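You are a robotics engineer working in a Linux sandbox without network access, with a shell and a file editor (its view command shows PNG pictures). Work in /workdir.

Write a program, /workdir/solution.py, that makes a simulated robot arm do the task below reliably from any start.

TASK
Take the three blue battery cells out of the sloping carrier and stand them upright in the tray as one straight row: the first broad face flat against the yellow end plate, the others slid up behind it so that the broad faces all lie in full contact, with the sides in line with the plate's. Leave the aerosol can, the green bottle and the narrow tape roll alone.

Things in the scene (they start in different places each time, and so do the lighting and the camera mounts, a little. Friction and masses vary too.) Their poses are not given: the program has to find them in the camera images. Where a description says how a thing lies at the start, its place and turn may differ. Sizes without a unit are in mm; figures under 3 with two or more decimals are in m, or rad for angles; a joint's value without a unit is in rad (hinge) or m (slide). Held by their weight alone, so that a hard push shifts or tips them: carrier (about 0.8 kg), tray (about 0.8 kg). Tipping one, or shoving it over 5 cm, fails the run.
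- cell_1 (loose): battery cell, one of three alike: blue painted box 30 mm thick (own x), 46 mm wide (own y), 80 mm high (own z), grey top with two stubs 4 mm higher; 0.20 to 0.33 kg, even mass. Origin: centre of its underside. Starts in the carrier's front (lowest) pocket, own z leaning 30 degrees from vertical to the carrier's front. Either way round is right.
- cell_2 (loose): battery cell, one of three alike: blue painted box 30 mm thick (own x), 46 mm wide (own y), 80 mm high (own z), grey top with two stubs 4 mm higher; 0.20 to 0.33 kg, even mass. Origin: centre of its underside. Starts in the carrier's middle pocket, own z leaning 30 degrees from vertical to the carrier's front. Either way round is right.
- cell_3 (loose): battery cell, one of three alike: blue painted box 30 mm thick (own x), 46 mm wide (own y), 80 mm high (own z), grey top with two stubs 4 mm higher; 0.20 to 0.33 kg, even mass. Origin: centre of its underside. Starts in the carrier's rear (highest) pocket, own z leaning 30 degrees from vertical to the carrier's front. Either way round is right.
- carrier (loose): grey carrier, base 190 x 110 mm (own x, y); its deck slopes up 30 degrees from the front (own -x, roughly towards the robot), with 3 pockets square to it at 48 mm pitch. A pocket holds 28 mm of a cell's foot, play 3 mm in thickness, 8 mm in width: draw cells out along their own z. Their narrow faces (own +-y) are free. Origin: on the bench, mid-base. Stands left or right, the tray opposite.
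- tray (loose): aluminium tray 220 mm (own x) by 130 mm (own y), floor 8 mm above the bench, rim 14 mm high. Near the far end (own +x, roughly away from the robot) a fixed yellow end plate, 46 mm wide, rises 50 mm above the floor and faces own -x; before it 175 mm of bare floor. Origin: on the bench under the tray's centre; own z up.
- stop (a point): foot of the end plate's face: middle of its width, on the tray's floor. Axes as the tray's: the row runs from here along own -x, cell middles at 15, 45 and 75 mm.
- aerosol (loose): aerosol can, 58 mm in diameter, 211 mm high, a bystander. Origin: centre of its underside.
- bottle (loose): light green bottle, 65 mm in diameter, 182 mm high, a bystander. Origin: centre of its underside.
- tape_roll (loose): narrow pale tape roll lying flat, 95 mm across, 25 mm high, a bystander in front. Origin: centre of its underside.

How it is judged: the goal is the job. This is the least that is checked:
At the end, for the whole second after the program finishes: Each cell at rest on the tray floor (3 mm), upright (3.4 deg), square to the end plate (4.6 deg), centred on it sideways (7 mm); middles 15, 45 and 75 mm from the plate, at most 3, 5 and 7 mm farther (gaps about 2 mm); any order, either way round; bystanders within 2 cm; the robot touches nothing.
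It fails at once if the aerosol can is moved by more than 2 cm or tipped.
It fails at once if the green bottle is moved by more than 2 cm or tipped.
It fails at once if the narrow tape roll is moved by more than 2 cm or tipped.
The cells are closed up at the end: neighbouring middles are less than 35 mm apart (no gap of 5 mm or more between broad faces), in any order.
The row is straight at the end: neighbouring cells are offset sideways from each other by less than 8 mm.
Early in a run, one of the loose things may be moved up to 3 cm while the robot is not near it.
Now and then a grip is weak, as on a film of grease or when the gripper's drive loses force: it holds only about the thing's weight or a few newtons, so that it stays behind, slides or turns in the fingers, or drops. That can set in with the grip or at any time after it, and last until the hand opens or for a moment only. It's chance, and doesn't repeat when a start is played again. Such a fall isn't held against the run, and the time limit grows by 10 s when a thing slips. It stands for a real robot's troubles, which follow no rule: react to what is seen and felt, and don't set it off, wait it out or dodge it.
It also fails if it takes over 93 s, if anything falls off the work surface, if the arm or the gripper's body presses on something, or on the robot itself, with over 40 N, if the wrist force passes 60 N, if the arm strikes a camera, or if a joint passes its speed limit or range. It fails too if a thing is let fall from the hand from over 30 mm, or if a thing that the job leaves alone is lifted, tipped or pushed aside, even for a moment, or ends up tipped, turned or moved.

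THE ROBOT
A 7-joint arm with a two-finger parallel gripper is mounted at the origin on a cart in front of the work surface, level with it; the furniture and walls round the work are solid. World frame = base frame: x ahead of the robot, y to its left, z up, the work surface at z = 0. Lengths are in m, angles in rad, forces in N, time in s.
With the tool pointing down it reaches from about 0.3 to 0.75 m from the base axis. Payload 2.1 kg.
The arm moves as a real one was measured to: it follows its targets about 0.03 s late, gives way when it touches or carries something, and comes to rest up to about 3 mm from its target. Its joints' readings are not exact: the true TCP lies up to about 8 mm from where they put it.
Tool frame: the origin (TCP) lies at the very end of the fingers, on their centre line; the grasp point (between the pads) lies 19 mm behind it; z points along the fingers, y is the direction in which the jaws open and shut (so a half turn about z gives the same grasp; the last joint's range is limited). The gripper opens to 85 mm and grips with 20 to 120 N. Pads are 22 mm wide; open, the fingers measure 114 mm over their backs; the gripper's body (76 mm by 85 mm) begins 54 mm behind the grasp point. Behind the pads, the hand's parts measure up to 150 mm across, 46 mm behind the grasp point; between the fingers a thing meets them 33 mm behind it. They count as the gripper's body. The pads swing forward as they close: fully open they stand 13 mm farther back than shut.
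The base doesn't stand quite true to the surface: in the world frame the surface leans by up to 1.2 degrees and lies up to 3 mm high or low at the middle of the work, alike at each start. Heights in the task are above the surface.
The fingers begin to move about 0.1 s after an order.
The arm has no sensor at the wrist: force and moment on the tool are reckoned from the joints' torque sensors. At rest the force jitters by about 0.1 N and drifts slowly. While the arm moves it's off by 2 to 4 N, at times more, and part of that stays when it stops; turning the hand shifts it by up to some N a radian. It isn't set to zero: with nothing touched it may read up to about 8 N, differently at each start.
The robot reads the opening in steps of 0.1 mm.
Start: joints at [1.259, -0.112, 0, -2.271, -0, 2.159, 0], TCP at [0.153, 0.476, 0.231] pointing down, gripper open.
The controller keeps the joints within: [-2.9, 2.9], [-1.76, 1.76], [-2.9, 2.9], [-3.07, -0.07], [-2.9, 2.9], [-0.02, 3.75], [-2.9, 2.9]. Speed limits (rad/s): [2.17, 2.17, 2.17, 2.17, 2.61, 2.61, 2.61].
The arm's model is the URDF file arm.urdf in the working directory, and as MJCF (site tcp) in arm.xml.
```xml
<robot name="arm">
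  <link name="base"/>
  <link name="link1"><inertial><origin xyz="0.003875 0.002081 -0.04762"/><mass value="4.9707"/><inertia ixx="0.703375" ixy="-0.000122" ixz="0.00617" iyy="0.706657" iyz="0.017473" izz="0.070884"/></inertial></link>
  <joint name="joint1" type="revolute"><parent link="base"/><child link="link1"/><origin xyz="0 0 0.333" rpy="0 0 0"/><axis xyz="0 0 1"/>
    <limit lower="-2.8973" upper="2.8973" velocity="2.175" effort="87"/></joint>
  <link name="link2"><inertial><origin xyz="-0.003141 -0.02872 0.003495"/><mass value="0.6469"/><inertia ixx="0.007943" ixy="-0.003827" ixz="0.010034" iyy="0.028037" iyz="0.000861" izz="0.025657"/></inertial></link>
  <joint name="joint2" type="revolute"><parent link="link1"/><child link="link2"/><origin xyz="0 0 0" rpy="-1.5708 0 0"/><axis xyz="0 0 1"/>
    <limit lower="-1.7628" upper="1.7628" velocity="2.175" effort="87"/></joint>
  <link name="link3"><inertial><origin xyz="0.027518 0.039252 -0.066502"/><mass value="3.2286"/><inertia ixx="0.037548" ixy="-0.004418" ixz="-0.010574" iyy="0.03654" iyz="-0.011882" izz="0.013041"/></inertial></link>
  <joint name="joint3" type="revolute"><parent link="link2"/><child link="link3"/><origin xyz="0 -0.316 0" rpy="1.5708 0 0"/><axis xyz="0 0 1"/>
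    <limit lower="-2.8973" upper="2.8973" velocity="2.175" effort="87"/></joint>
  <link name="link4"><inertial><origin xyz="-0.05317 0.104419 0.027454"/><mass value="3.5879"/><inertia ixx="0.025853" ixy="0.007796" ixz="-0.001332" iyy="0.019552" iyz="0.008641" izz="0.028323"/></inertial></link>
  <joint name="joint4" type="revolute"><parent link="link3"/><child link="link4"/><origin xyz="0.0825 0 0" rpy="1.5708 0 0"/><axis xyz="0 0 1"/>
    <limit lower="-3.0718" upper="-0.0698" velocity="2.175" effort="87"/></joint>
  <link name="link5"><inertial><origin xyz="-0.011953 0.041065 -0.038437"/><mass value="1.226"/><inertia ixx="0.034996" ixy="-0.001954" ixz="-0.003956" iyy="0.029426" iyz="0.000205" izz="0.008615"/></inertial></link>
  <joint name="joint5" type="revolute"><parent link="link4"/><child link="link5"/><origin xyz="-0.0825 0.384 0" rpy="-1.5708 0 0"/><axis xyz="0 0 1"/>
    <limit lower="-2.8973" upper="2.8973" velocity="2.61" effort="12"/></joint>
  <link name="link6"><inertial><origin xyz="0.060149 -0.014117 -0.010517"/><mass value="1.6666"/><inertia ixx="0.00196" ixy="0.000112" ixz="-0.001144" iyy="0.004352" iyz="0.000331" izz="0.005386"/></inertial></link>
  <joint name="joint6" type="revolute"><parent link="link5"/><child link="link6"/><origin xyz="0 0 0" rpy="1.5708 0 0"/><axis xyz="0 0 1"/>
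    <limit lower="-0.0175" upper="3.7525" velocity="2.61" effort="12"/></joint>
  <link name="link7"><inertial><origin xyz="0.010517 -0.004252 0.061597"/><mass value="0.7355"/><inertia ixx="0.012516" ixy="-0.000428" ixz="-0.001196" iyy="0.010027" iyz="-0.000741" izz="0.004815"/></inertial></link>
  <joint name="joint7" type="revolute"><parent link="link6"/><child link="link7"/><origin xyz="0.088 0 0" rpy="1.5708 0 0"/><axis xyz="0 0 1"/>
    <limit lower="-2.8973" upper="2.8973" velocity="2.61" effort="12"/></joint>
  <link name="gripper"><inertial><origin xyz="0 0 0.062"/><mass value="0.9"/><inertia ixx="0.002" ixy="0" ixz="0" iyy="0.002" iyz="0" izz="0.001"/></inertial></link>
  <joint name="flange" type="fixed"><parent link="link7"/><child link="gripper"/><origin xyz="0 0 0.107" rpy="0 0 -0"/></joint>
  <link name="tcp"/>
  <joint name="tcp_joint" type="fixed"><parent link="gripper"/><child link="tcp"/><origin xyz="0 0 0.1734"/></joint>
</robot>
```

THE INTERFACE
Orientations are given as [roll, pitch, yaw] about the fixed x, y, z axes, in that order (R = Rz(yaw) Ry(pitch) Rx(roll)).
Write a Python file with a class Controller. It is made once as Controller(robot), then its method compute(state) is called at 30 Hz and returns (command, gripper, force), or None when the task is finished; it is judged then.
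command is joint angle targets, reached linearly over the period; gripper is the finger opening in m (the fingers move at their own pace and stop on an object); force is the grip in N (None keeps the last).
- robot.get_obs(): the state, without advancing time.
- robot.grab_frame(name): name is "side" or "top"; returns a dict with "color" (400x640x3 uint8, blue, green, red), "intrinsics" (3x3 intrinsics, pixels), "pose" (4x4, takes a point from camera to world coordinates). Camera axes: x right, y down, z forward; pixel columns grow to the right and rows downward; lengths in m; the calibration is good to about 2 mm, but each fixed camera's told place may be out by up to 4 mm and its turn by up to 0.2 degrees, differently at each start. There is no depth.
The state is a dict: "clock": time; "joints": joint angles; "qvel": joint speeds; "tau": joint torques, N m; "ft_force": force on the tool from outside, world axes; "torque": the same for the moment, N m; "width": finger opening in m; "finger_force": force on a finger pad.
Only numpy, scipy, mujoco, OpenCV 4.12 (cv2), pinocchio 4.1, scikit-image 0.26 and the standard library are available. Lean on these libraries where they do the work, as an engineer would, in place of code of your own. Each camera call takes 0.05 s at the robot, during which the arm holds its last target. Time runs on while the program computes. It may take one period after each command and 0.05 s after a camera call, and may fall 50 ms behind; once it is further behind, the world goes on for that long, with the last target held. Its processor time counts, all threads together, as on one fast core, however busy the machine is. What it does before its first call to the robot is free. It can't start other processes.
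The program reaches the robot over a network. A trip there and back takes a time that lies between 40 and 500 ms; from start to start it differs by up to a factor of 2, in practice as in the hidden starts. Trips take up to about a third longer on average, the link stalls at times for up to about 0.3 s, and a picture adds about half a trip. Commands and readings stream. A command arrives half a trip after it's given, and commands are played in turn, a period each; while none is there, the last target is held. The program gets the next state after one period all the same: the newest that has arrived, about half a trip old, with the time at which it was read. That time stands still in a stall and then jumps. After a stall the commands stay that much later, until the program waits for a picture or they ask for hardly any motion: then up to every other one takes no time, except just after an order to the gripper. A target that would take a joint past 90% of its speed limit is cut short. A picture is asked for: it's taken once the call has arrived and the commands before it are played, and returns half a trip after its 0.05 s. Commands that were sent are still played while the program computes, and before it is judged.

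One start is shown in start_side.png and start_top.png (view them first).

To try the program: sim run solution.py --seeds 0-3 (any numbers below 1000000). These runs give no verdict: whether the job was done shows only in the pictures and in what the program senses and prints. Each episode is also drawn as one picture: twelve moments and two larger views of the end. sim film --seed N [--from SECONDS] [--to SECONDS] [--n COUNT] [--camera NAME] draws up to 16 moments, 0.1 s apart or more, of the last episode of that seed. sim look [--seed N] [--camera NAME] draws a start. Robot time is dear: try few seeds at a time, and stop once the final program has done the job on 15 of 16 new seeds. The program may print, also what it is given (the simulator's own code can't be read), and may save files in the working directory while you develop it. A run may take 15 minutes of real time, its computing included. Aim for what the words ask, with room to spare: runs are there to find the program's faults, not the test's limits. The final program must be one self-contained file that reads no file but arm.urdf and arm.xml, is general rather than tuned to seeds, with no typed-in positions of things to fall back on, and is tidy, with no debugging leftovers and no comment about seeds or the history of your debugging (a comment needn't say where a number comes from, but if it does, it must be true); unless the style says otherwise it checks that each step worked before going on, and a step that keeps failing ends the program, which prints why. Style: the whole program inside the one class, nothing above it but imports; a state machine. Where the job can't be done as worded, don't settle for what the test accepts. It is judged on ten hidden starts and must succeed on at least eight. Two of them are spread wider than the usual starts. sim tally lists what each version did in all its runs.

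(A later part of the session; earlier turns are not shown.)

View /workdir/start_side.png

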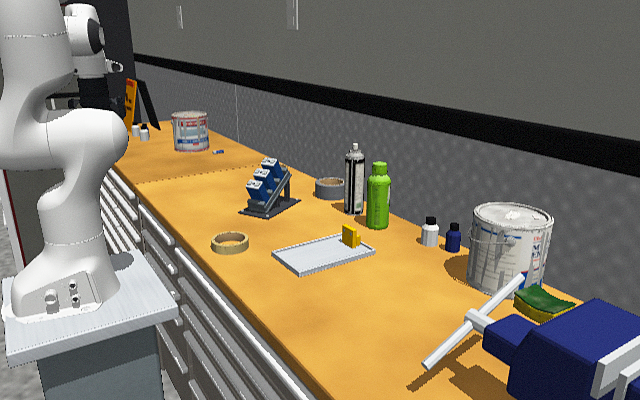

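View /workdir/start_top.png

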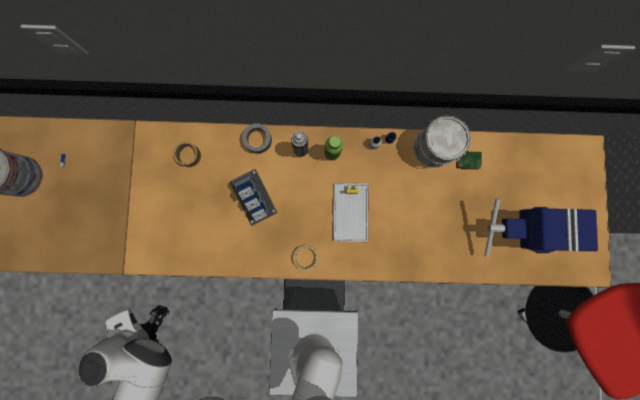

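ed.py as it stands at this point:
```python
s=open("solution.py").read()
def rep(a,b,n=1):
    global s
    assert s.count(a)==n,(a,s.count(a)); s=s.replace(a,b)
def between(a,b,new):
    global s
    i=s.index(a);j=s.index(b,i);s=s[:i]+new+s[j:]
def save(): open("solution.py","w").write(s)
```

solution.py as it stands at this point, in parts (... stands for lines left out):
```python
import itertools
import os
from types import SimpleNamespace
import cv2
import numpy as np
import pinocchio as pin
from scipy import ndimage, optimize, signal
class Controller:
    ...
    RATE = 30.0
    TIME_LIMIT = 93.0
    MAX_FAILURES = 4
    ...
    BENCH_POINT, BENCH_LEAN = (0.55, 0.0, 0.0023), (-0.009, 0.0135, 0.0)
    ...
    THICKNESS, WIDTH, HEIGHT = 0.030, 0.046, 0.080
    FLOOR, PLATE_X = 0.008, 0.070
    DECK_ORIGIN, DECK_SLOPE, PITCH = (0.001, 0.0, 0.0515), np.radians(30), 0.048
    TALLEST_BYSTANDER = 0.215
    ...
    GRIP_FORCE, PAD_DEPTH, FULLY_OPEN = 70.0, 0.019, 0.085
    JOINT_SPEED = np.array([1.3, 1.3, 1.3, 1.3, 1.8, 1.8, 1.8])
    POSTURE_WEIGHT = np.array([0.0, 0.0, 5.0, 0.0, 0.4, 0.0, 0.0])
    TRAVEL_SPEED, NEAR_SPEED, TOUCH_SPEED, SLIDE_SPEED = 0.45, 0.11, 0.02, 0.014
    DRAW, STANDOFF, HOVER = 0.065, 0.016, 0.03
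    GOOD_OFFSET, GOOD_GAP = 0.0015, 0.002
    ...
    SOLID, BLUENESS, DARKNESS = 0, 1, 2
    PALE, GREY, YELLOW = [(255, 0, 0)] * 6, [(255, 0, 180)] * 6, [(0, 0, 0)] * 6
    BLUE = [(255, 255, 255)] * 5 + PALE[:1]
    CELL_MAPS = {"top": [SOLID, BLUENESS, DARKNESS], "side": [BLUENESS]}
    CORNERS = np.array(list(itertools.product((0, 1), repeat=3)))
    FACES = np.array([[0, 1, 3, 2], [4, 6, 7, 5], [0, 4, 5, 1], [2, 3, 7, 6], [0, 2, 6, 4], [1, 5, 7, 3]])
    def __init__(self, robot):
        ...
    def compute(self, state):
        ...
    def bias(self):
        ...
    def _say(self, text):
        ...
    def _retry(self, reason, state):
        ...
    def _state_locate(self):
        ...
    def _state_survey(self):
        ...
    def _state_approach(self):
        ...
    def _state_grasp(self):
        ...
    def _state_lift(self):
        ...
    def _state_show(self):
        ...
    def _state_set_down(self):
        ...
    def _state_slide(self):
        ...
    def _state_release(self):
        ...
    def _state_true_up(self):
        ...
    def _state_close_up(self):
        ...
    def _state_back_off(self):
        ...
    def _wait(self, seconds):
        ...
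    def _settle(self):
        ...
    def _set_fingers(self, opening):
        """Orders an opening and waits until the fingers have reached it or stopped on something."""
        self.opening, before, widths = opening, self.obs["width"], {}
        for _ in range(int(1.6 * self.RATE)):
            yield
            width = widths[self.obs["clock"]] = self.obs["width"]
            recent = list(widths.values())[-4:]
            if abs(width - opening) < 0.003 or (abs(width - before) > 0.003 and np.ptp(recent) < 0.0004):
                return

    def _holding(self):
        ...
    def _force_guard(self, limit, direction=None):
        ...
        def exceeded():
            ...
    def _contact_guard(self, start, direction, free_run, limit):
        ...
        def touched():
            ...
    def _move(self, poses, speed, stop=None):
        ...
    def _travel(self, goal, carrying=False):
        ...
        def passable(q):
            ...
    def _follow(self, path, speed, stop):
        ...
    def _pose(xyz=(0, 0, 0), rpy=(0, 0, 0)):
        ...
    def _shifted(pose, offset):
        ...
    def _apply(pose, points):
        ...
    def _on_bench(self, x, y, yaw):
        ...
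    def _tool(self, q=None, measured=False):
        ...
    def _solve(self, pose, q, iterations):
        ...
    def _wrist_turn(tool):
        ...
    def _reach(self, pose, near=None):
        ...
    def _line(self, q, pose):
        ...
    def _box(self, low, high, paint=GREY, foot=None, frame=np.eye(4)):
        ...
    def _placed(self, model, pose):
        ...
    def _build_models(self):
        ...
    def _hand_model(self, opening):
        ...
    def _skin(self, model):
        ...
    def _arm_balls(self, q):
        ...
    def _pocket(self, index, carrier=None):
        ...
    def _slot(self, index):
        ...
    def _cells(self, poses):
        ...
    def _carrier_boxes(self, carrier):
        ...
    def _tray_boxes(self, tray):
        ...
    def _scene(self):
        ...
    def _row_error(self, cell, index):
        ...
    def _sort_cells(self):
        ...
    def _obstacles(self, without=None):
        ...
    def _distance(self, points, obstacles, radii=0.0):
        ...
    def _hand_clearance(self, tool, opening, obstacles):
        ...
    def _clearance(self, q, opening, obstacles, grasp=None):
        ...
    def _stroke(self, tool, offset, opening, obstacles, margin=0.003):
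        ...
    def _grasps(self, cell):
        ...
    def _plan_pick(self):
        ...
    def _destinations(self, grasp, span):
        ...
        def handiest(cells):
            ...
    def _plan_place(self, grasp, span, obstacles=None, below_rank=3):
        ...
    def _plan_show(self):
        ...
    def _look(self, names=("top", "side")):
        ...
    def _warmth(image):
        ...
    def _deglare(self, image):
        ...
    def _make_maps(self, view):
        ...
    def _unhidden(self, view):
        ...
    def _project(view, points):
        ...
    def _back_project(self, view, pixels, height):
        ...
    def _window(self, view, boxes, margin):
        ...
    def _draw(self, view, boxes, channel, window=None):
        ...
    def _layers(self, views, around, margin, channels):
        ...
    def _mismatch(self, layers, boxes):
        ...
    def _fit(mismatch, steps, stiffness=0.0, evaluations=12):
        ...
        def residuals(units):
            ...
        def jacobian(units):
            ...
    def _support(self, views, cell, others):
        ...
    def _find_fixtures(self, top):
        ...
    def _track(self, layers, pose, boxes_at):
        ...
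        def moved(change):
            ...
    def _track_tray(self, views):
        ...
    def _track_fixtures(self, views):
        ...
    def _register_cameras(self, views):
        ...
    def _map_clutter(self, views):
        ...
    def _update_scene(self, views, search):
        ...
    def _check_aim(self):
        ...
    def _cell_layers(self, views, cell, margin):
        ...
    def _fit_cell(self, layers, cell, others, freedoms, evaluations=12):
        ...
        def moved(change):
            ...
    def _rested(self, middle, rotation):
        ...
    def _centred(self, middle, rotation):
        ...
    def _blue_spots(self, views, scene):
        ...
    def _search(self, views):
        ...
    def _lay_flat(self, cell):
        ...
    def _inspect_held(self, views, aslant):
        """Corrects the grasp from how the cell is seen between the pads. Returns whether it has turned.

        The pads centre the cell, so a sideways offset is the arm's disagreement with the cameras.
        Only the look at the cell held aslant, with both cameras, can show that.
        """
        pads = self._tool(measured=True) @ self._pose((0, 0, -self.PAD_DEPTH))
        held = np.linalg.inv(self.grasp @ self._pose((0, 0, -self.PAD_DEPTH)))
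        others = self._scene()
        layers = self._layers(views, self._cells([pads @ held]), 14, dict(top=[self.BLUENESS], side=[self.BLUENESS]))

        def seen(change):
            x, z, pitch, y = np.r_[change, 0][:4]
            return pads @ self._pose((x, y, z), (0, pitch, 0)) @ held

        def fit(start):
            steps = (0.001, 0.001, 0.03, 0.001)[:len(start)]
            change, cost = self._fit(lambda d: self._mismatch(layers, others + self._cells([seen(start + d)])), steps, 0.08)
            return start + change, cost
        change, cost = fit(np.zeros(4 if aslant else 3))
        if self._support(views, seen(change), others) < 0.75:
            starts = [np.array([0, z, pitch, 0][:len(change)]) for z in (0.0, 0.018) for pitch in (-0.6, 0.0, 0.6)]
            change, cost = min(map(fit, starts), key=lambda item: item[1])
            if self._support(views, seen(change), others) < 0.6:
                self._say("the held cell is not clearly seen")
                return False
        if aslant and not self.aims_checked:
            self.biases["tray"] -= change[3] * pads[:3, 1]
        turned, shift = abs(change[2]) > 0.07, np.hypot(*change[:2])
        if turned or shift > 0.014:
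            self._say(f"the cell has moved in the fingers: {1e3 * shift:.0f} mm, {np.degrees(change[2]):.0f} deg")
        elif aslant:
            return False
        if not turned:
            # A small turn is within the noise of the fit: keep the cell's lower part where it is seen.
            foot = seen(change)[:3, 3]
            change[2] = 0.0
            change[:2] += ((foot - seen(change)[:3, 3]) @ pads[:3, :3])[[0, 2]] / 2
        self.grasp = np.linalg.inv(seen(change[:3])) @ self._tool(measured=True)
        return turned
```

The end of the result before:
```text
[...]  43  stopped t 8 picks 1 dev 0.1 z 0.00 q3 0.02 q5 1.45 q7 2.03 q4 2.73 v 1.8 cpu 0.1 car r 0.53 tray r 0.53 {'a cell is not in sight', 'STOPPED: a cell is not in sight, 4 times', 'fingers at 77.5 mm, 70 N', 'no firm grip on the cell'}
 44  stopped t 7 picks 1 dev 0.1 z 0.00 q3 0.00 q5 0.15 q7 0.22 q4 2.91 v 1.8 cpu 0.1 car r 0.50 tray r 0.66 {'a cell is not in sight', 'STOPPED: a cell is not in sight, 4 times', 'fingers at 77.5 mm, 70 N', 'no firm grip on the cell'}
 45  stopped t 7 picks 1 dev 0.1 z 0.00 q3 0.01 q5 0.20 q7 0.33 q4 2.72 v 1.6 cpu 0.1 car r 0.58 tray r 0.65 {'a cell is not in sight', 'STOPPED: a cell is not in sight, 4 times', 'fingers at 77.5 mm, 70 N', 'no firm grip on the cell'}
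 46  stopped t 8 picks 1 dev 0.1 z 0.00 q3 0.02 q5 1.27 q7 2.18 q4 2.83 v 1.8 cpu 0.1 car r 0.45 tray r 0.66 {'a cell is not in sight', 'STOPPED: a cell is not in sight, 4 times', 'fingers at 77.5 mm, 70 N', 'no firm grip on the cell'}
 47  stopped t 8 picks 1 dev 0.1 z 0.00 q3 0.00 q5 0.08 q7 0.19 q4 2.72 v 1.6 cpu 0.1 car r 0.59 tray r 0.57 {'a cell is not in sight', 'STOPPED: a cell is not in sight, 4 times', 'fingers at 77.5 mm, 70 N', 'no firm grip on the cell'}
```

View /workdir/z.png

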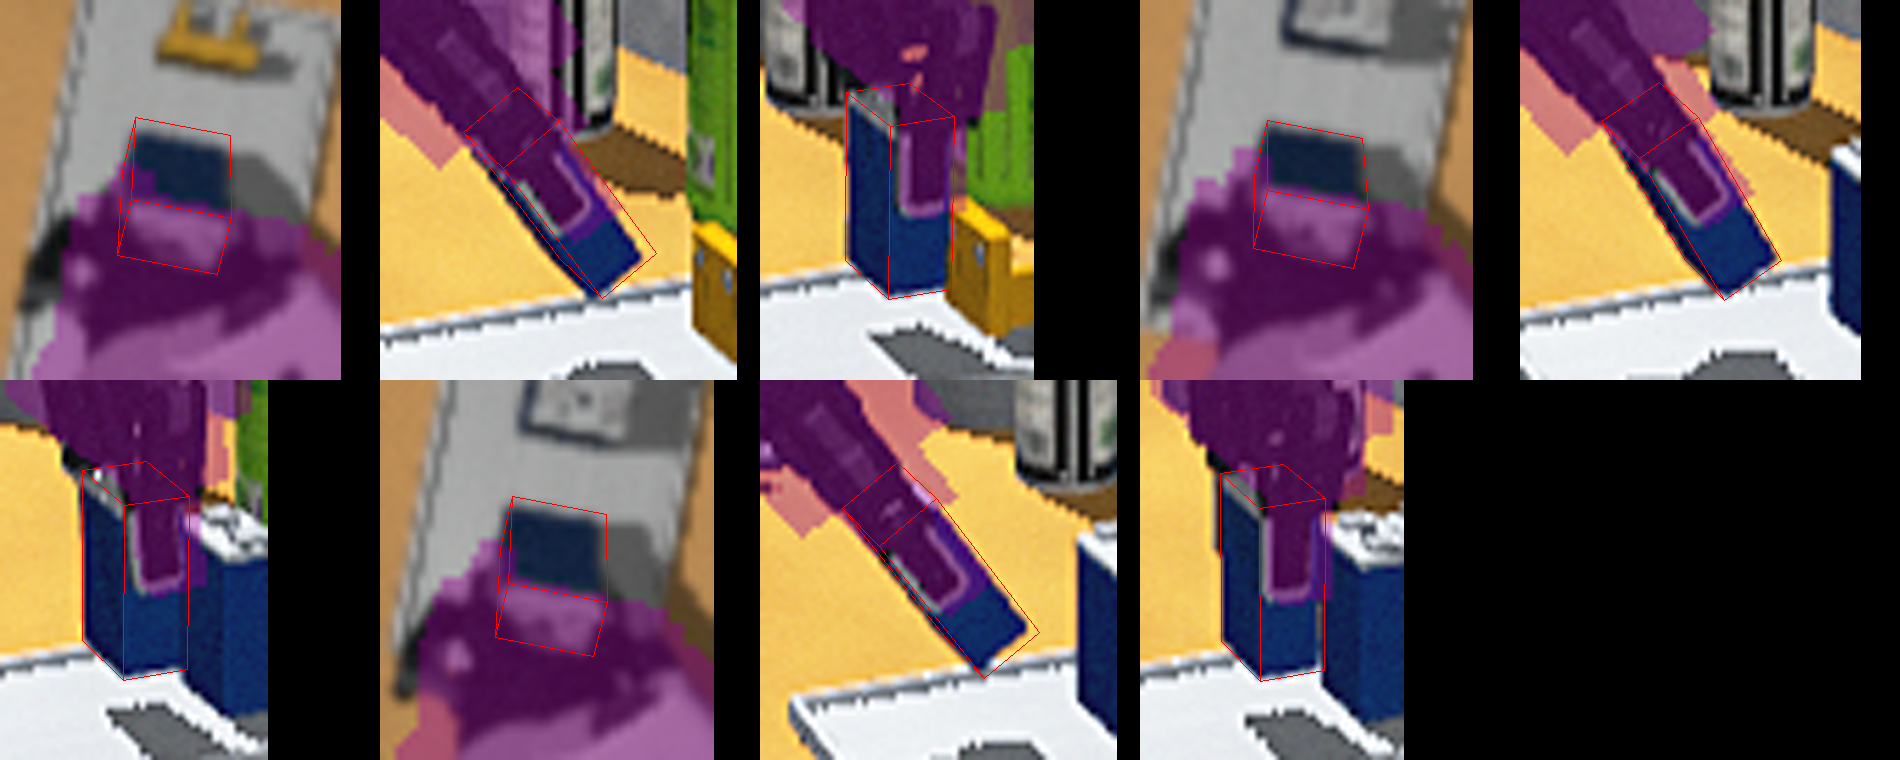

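```bash
cd /workdir; python - <<'E'
from ed import *
rep('''            if abs(width - opening) < 0.003 or (abs(width - before) > 0.003 and np.ptp(recent) < 0.0004):
''','''            stalled = abs(width - before) > 0.003 and len(recent) == 4 and np.ptp(recent) < 0.0004
            if stalled or abs(width - opening) < 0.003:
''')
rep("abs(change[2]) > 0.07,","abs(change[2]) > 0.085,")
save()
E
export OMP_NUM_THREADS=1; python ideal.py 0 60 | sed 's/picks/p/; s/car r/c/; s/tray r/t/'; python ideal.py 1 48| sed 's/picks/p/; s/car r/c/; s/tray r/t/' | cut -c -230
```

```text
  0  done t 39 p 3 dev 0.2 z 0.19 q3 0.05 q5 1.68 q7 2.02 q4 2.93 v 1.8 cpu 0.1 c 0.48 t 0.53 
  1  done t 42 p 3 dev 1.8 z 0.23 q3 0.23 q5 1.93 q7 2.70 q4 2.73 v 1.8 cpu 0.1 c 0.61 t 0.67 
  2  done t 42 p 3 dev 0.2 z 0.23 q3 0.05 q5 1.98 q7 2.14 q4 2.84 v 1.8 cpu 0.3 c 0.55 t 0.51 
  3  done t 41 p 3 dev 0.1 z 0.23 q3 0.40 q5 1.39 q7 2.02 q4 2.72 v 1.8 cpu 0.1 c 0.54 t 0.57 
  4  done t 44 p 3 dev 0.1 z 0.23 q3 0.03 q5 1.35 q7 2.07 q4 2.72 v 1.8 cpu 0.1 c 0.61 t 0.51 
  5  done t 41 p 3 dev 0.1 z 0.23 q3 0.26 q5 1.40 q7 1.83 q4 2.87 v 1.8 cpu 0.1 c 0.61 t 0.50 
  6  done t 43 p 3 dev 0.1 z 0.24 q3 0.06 q5 1.64 q7 2.08 q4 2.87 v 1.8 cpu 0.1 c 0.51 t 0.62 
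  7  done t 42 p 3 dev 0.1 z 0.20 q3 1.46 q5 1.12 q7 0.82 q4 2.92 v 1.8 cpu 0.1 c 0.65 t 0.51 
  8  done t 42 p 3 dev 0.1 z 0.23 q3 0.08 q5 1.45 q7 1.75 q4 2.72 v 1.8 cpu 0.1 c 0.62 t 0.69 
  9  done t 46 p 3 dev 0.1 z 0.28 q3 0.24 q5 1.07 q7 2.11 q4 2.72 v 1.8 cpu 0.2 c 0.52 t 0.67 
 10  done t 44 p 3 dev 0.1 z 0.23 q3 0.03 q5 1.52 q7 2.10 q4 2.73 v 1.8 cpu 0.2 c 0.54 t 0.51 
 11  done t 45 p 3 dev 0.1 z 0.23 q3 0.04 q5 1.66 q7 2.21 q4 2.90 v 1.8 cpu 0.2 c 0.56 t 0.45 
 12  done t 42 p 3 dev 0.1 z 0.23 q3 0.04 q5 1.69 q7 2.10 q4 2.79 v 1.8 cpu 0.2 c 0.61 t 0.50 
 13  done t 40 p 3 dev 0.2 z 0.17 q3 0.17 q5 2.01 q7 2.23 q4 2.86 v 1.8 cpu 0.1 c 0.65 t 0.50 
 14  done t 44 p 3 dev 0.1 z 0.24 q3 0.16 q5 1.49 q7 1.99 q4 2.73 v 1.7 cpu 0.1 c 0.55 t 0.68 
 15  done t 43 p 3 dev 0.1 z 0.23 q3 0.03 q5 1.47 q7 2.10 q4 2.74 v 1.8 cpu 0.1 c 0.60 t 0.50 
 16  done t 44 p 3 dev 0.1 z 0.23 q3 0.04 q5 1.29 q7 2.10 q4 2.72 v 1.8 cpu 0.1 c 0.51 t 0.57 
 17  done t 42 p 3 dev 0.1 z 0.23 q3 0.04 q5 1.98 q7 2.09 q4 2.85 v 1.8 cpu 0.1 c 0.50 t 0.53 
 18  done t 42 p 3 dev 0.2 z 0.23 q3 0.05 q5 1.48 q7 2.61 q4 2.72 v 1.8 cpu 0.2 c 0.57 t 0.56 
 19  done t 40 p 3 dev 0.6 z 0.19 q3 0.13 q5 1.93 q7 2.41 q4 2.85 v 1.8 cpu 0.3 c 0.61 t 0.47 
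 20  done t 40 p 3 dev 0.1 z 0.23 q3 0.20 q5 1.33 q7 2.08 q4 2.72 v 1.8 cpu 0.2 c 0.52 t 0.58 
 21  done t 45 p 3 dev 0.1 z 0.23 q3 0.03 q5 1.52 q7 2.04 q4 2.72 v 1.8 cpu 0.2 c 0.59 t 0.52 
 22  done t 39 p 3 dev 0.2 z 0.20 q3 0.05 q5 1.62 q7 1.90 q4 2.94 v 1.8 cpu 0.1 c 0.47 t 0.62 
 23  done t 44 p 3 dev 0.1 z 0.23 q3 0.03 q5 1.40 q7 2.04 q4 2.72 v 1.8 cpu 0.1 c 0.55 t 0.52 
 24  done t 43 p 3 dev 0.1 z 0.23 q3 0.38 q5 1.56 q7 2.01 q4 2.77 v 1.8 cpu 0.2 c 0.54 t 0.59 
 25  done t 44 p 3 dev 0.1 z 0.28 q3 0.06 q5 1.29 q7 2.06 q4 2.72 v 1.8 cpu 0.1 c 0.56 t 0.62 
 26  done t 41 p 3 dev 0.2 z 0.24 q3 0.25 q5 0.99 q7 2.73 q4 2.98 v 1.8 cpu 0.1 c 0.47 t 0.67 
 27  done t 44 p 3 dev 0.1 z 0.23 q3 0.04 q5 1.59 q7 2.11 q4 2.90 v 1.8 cpu 0.2 c 0.49 t 0.60 
 28  done t 44 p 3 dev 0.1 z 0.29 q3 0.04 q5 1.85 q7 2.26 q4 2.96 v 1.8 cpu 0.5 c 0.65 t 0.45 
 29  done t 45 p 3 dev 0.1 z 0.23 q3 0.23 q5 2.35 q7 2.07 q4 2.86 v 1.8 cpu 0.2 c 0.55 t 0.50 
 30  done t 43 p 3 dev 0.1 z 0.23 q3 0.06 q5 1.45 q7 2.08 q4 2.80 v 1.8 cpu 0.2 c 0.51 t 0.64 
 31  done t 44 p 3 dev 0.1 z 0.28 q3 0.31 q5 0.98 q7 2.19 q4 2.72 v 1.8 cpu 0.1 c 0.50 t 0.60 
 32  done t 40 p 3 dev 0.2 z 0.19 q3 0.05 q5 1.86 q7 2.02 q4 2.82 v 1.8 cpu 0.1 c 0.55 t 0.57 
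 33  done t 43 p 3 dev 0.1 z 0.23 q3 0.03 q5 1.35 q7 1.97 q4 2.72 v 1.8 cpu 0.1 c 0.61 t 0.54 
 34  done t 42 p 3 dev 0.1 z 0.23 q3 0.22 q5 1.33 q7 1.87 q4 2.72 v 1.8 cpu 0.1 c 0.60 t 0.62 
 35  done t 43 p 3 dev 0.4 z 0.20 q3 0.22 q5 2.03 q7 2.73 q4 2.77 v 1.8 cpu 0.1 c 0.60 t 0.66 
 36  done t 44 p 3 dev 0.1 z 0.23 q3 0.04 q5 1.40 q7 1.92 q4 2.72 v 1.8 cpu 0.1 c 0.58 t 0.59 
 37  done t 42 p 3 dev 0.7 z 0.24 q3 0.35 q5 1.68 q7 2.72 q4 2.93 v 1.8 cpu 0.3 c 0.55 t 0.61 
 38  done t 46 p 3 dev 0.5 z 0.30 q3 0.34 q5 1.06 q7 1.28 q4 2.99 v 1.8 cpu 0.1 c 0.53 t 0.66 
 39  done t 41 p 3 dev 0.4 z 0.19 q3 0.05 q5 1.89 q7 2.50 q4 2.81 v 1.8 cpu 0.2 c 0.53 t 0.55 
 40  done t 41 p 3 dev 0.1 z 0.19 q3 0.17 q5 1.57 q7 2.05 q4 2.73 v 1.8 cpu 0.2 c 0.63 t 0.52 
 41  done t 42 p 3 dev 0.2 z 0.29 q3 0.04 q5 2.00 q7 2.13 q4 2.92 v 1.8 cpu 0.2 c 0.53 t 0.59 
 42  done t 42 p 3 dev 0.1 z 0.28 q3 0.03 q5 0.88 q7 2.06 q4 2.72 v 1.8 cpu 0.2 c 0.58 t 0.60 
 43  done t 43 p 3 dev 0.1 z 0.23 q3 0.03 q5 1.45 q7 2.03 q4 2.74 v 1.8 cpu 0.2 c 0.53 t 0.53 
 44  done t 43 p 3 dev 0.7 z 0.24 q3 0.54 q5 1.27 q7 2.83 q4 2.91 v 1.8 cpu 0.3 c 0.50 t 0.66 
 45  done t 43 p 3 dev 0.2 z 0.23 q3 0.07 q5 1.40 q7 2.68 q4 2.72 v 1.8 cpu 0.2 c 0.58 t 0.65 
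 46  done t 43 p 3 dev 0.1 z 0.23 q3 0.06 q5 1.27 q7 2.18 q4 2.83 v 1.8 cpu 0.2 c 0.45 t 0.66 
 47  done t 43 p 3 dev 0.4 z 0.23 q3 0.23 q5 1.30 q7 2.74 q4 2.72 v 1.8 cpu 0.2 c 0.59 t 0.57 
 48  done t 44 p 3 dev 0.1 z 0.28 q3 0.07 q5 1.19 q7 1.99 q4 2.72 v 1.8 cpu 0.1 c 0.57 t 0.64 
 49  done t 39 p 3 dev 0.1 z 0.20 q3 0.08 q5 1.81 q7 1.99 q4 2.79 v 1.8 cpu 0.0 c 0.56 t 0.63 
 50  done t 44 p 3 dev 0.4 z 0.23 q3 2.17 q5 1.20 q7 2.84 q4 2.72 v 1.8 cpu 0.1 c 0.61 t 0.67 
 51  done t 41 p 3 dev 0.1 z 0.23 q3 0.03 q5 1.63 q7 1.86 q4 2.92 v 1.8 cpu 0.1 c 0.50 t 0.56 
 52  done t 39 p 3 dev 0.2 z 0.23 q3 0.05 q5 1.83 q7 2.16 q4 2.87 v 1.8 cpu 0.2 c 0.57 t 0.49 
 53  done t 43 p 3 dev 0.6 z 0.24 q3 0.91 q5 1.46 q7 2.74 q4 2.86 v 1.8 cpu 0.1 c 0.58 t 0.65 
 54  done t 46 p 3 dev 0.1 z 0.28 q3 0.04 q5 1.27 q7 2.06 q4 2.72 v 1.8 cpu 0.2 c 0.56 t 0.57 
 55  done t 41 p 3 dev 0.3 z 0.19 q3 0.10 q5 1.49 q7 2.66 q4 2.72 v 1.8 cpu 0.4 c 0.60 t 0.53 
 56  done t 45 p 3 dev 0.2 z 0.29 q3 0.08 q5 1.83 q7 2.08 q4 2.88 v 1.8 cpu 0.3 c 0.53 t 0.64 
 57  done t 44 p 3 dev 11.1 z 0.35 q3 1.89 q5 2.13 q7 2.73 q4 2.84 v 1.8 cpu 0.1 c 0.58 t 0.54 
 58  done t 42 p 3 dev 0.1 z 0.23 q3 0.03 q5 1.49 q7 1.90 q4 2.72 v 1.8 cpu 0.1 c 0.60 t 0.57 
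 59  done t 40 p 3 dev 0.1 z 0.23 q3 0.05 q5 1.55 q7 1.73 q4 2.72 v 1.8 cpu 0.2 c 0.62 t 0.60 
  0 up[ 0.62 -0.33] done t 20 p 1 dev 0.0 z 0.18 q3 0.02 q5 1.35 q7 2.02 q4 2.72 v 1.8 cpu 0.2 c 0.48 t 0.53 
  1 broad[0.47 0.1 ] done t 26 p 2 dev 0.1 z 0.15 q3 0.05 q5 0.92 q7 2.61 q4 2.72 v 1.8 cpu 0.1 c 0.61 t 0.67 
  2 up[0.44 0.12] done t 18 p 1 dev 0.0 z 0.16 q3 0.04 q5 1.98 q7 2.14 q4 2.83 v 1.8 cpu 0.1 c 0.55 t 0.51 
  3 broad[0.49 0.17] done t 27 p 2 dev 0.1 z 0.16 q3 0.40 q5 1.18 q7 2.58 q4 2.72 v 1.8 cpu 0.2 c 0.54 t 0.57 
  4 inverted[0.62 0.07] done t 28 p 2 dev 0.1 z 0.23 q3 0.03 q5 1.78 q7 2.69 q4 2.74 v 1.8 cpu 0.3 c 0.61 t 0.51 
  5 up[0.37 0.25] done t 17 p 1 dev 0.1 z 0.15 q3 0.26 q5 1.18 q7 0.80 q4 2.87 v 1.8 cpu 0.1 c 0.61 t 0.50 
  6 narrow[0.39 0.4 ] done t 27 p 2 dev 0.5 z 0.22 q3 0.09 q5 2.36 q7 1.92 q4 2.72 v 1.8 cpu 0.2 c 0.51 t 0.62 
  7 narrow[0.56 0.02] stopped t 2 p 0 dev 0.0 z 0.00 q3 0.00 q5 0.00 q7 0.00 q4 2.72 v 1.3 cpu 0.2 c 0.65 t 0.51 {'STOPPED: no way to take a cell, 4 times', 'no way to take a cell'}
  8 broad[ 0.39 -0.22] done t 21 p 1 dev 0.1 z 0.24 q3 0.19 q5 1.80 q7 2.15 q4 2.72 v 1.8 cpu 0.3 c 0.62 t 0.69 
  9 up[0.35 0.22] done t 16 p 1 dev 0.1 z 0.16 q3 0.24 q5 0.72 q7 0.86 q4 2.72 v 1.7 cpu 0.1 c 0.52 t 0.67 
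 10 narrow[0.36 0.21] done t 26 p 2 dev 0.1 z 0.16 q3 0.02 q5 1.54 q7 2.55 q4 2.72 v 1.8 cpu 0.1 c 0.54 t 0.51 
 11 up[0.64 0.  ] done t 17 p 1 dev 0.0 z 0.18 q3 0.03 q5 1.66 q7 2.21 q4 2.86 v 1.8 cpu 0.1 c 0.56 t 0.45 
 12 narrow[0.4  0.11] done t 27 p 2 dev 0.1 z 0.22 q3 0.03 q5 1.69 q7 2.78 q4 2.84 v 1.8 cpu 0.1 c 0.61 t 0.50 
 13 broad[0.39 0.23] done t 27 p 2 dev 0.1 z 0.16 q3 0.06 q5 2.01 q7 2.74 q4 2.86 v 1.8 cpu 0.2 c 0.65 t 0.50 
 14 broad[0.5  0.09] done t 18 p 1 dev 0.1 z 0.18 q3 0.95 q5 0.96 q7 2.75 q4 2.72 v 1.8 cpu 0.1 c 0.55 t 0.68 
 15 narrow[0.45 0.12] stopped t 2 p 0 dev 0.0 z 0.00 q3 0.00 q5 0.00 q7 0.00 q4 2.72 v 1.3 cpu 0.1 c 0.60 t 0.50 {'STOPPED: no way to take a cell, 4 times', 'no way to take a cell'}
 16 broad[ 0.39 -0.09] done t 19 p 1 dev 0.1 z 0.19 q3 0.04 q5 1.73 q7 2.45 q4 2.72 v 1.8 cpu 0.3 c 0.51 t 0.57 
 17 up[0.53 0.09] done t 18 p 1 dev 0.0 z 0.16 q3 0.04 q5 1.98 q7 2.05 q4 2.78 v 1.8 cpu 0.1 c 0.50 t 0.53 
 18 up[ 0.58 -0.  ] done t 18 p 1 dev 0.0 z 0.16 q3 0.03 q5 1.17 q7 1.94 q4 2.72 v 1.8 cpu 0.1 c 0.57 t 0.56 
 19 broad[0.49 0.07] done t 27 p 2 dev 0.1 z 0.13 q3 0.02 q5 2.06 q7 2.62 q4 2.80 v 1.8 cpu 0.2 c 0.61 t 0.47 
 20 narrow[ 0.6  -0.09] done t 25 p 2 dev 0.1 z 0.16 q3 0.19 q5 2.05 q7 2.61 q4 2.72 v 1.8 cpu 0.2 c 0.52 t 0.58 
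 21 up[0.65 0.11] done t 17 p 1 dev 0.0 z 0.18 q3 0.02 q5 1.55 q7 2.04 q4 2.72 v 1.8 cpu 0.1 c 0.59 t 0.52 
 22 up[ 0.5  -0.13] done t 18 p 1 dev 0.0 z 0.16 q3 0.05 q5 1.16 q7 1.72 q4 2.72 v 1.8 cpu 0.1 c 0.47 t 0.62 
 23 broad[0.61 0.05] done t 19 p 1 dev 0.1 z 0.19 q3 0.03 q5 1.91 q7 2.58 q4 2.72 v 1.8 cpu 0.2 c 0.55 t 0.52 
 24 broad[ 0.63 -0.21] done t 30 p 2 dev 0.0 z 0.19 q3 0.38 q5 1.16 q7 2.67 q4 2.72 v 1.8 cpu 0.3 c 0.54 t 0.59 
 25 broad[0.54 0.2 ] done t 29 p 2 dev 0.6 z 0.27 q3 0.10 q5 2.51 q7 2.10 q4 2.72 v 1.8 cpu 0.2 c 0.56 t 0.62 
 26 broad[ 0.64 -0.14] done t 33 p 2 dev 0.0 z 0.31 q3 1.54 q5 2.02 q7 2.72 q4 2.72 v 1.8 cpu 0.3 c 0.47 t 0.67 
 27 inverted[0.44 0.35] done t 28 p 2 dev 0.1 z 0.16 q3 0.04 q5 1.85 q7 2.59 q4 2.72 v 1.8 cpu 0.3 c 0.49 t 0.60 
 28 narrow[ 0.61 -0.07] done t 29 p 2 dev 0.1 z 0.23 q3 0.03 q5 1.85 q7 2.26 q4 2.96 v 1.8 cpu 0.2 c 0.65 t 0.45 
 29 inverted[0.61 0.01] done t 40 p 3 dev 0.2 z 0.22 q3 0.52 q5 2.35 q7 2.31 q4 2.86 v 1.8 cpu 0.4 c 0.55 t 0.50 
 30 up[0.47 0.15] done t 18 p 1 dev 0.0 z 0.16 q3 0.06 q5 1.08 q7 1.66 q4 2.72 v 1.8 cpu 0.1 c 0.51 t 0.64 
 31 inverted[ 0.65 -0.13] done t 37 p 3 dev 0.1 z 0.17 q3 0.31 q5 1.50 q7 2.22 q4 2.72 v 1.8 cpu 0.3 c 0.50 t 0.60 
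 32 broad[ 0.62 -0.11] done t 18 p 1 dev 0.1 z 0.18 q3 0.04 q5 1.59 q7 2.40 q4 2.72 v 1.8 cpu 0.2 c 0.55 t 0.57 
 33 broad[ 0.63 -0.07] done t 28 p 2 dev 0.1 z 0.15 q3 0.05 q5 2.07 q7 2.00 q4 2.72 v 1.8 cpu 0.3 c 0.61 t 0.54 
 34 broad[ 0.55 -0.01] done t 27 p 2 dev 0.1 z 0.16 q3 0.22 q5 1.04 q7 2.51 q4 2.72 v 1.8 cpu 0.2 c 0.60 t 0.62 
 35 narrow[0.64 0.12] done t 27 p 2 dev 0.2 z 0.16 q3 0.55 q5 1.08 q7 1.20 q4 2.72 v 1.8 cpu 0.1 c 0.60 t 0.66 
 36 narrow[0.63 0.11] done t 28 p 2 dev 0.0 z 0.16 q3 0.04 q5 1.45 q7 2.65 q4 2.72 v 1.8 cpu 0.2 c 0.58 t 0.59 
 37 up[ 0.41 -0.09] done t 17 p 1 dev 0.1 z 0.15 q3 0.13 q5 0.55 q7 0.75 q4 2.72 v 1.8 cpu 0.1 c 0.55 t 0.61 
 38 broad[ 0.46 -0.  ] done t 18 p 1 dev 0.1 z 0.19 q3 0.21 q5 1.45 q7 1.28 q4 2.72 v 1.8 cpu 0.1 c 0.53 t 0.66 
 39 broad[0.64 0.04] done t 34 p 2 dev 0.1 z 0.31 q3 2.02 q5 1.89 q7 1.94 q4 2.72 v 1.8 cpu 0.3 c 0.53 t 0.55 
 40 broad[0.51 0.16] done t 23 p 1 dev 0.0 z 0.31 q3 1.52 q5 2.14 q7 2.82 q4 2.89 v 1.8 cpu 0.1 c 0.63 t 0.52 
 41 inverted[ 0.64 -0.06] done t 37 p 3 dev 0.1 z 0.16 q3 0.04 q5 1.46 q7 2.64 q4 2.72 v 1.8 cpu 0.3 c 0.53 t 0.59 
 42 narrow[ 0.36 -0.15] done t 25 p 2 dev 0.1 z 0.13 q3 0.04 q5 0.96 q7 2.56 q4 2.72 v 1.8 cpu 0.1 c 0.58 t 0.60 
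 43 narrow[ 0.42 -0.12] stopped t 2 p 0 dev 0.0 z 0.00 q3 0.00 q5 0.00 q7 0.00 q4 2.72 v 1.3 cpu 0.3 c 0.53 t 0.53 {'STOPPED: no way to take a cell, 4 times', 'no way to take a cell'}
 44 broad[0.52 0.08] done t 27 p 2 dev 0.1 z 0.16 q3 0.12 q5 0.99 q7 2.46 q4 2.72 v 1.8 cpu 0.2 c 0.50 t 0.66 
 45 broad[0.5  0.15] done t 18 p 1 dev 0.1 z 0.16 q3 0.11 q5 2.15 q7 2.76 q4 2.72 v 1.8 cpu 0.3 c 0.58 t 0.65 
 46 narrow[ 0.35 -0.35] done t 27 p 2 dev 0.1 z 0.16 q3 0.06 q5 0.97 q7 2.59 q4 2.72 v 1.8 cpu 0.1 c 0.45 t 0.66 
 47 broad[0.41 0.23] done t 18 p 1 dev 0.1 z 0.19 q3 0.04 q5 1.53 q7 2.41 q4 2.72 v 1.8 cpu 0.1 c 0.59 t 0.57
```

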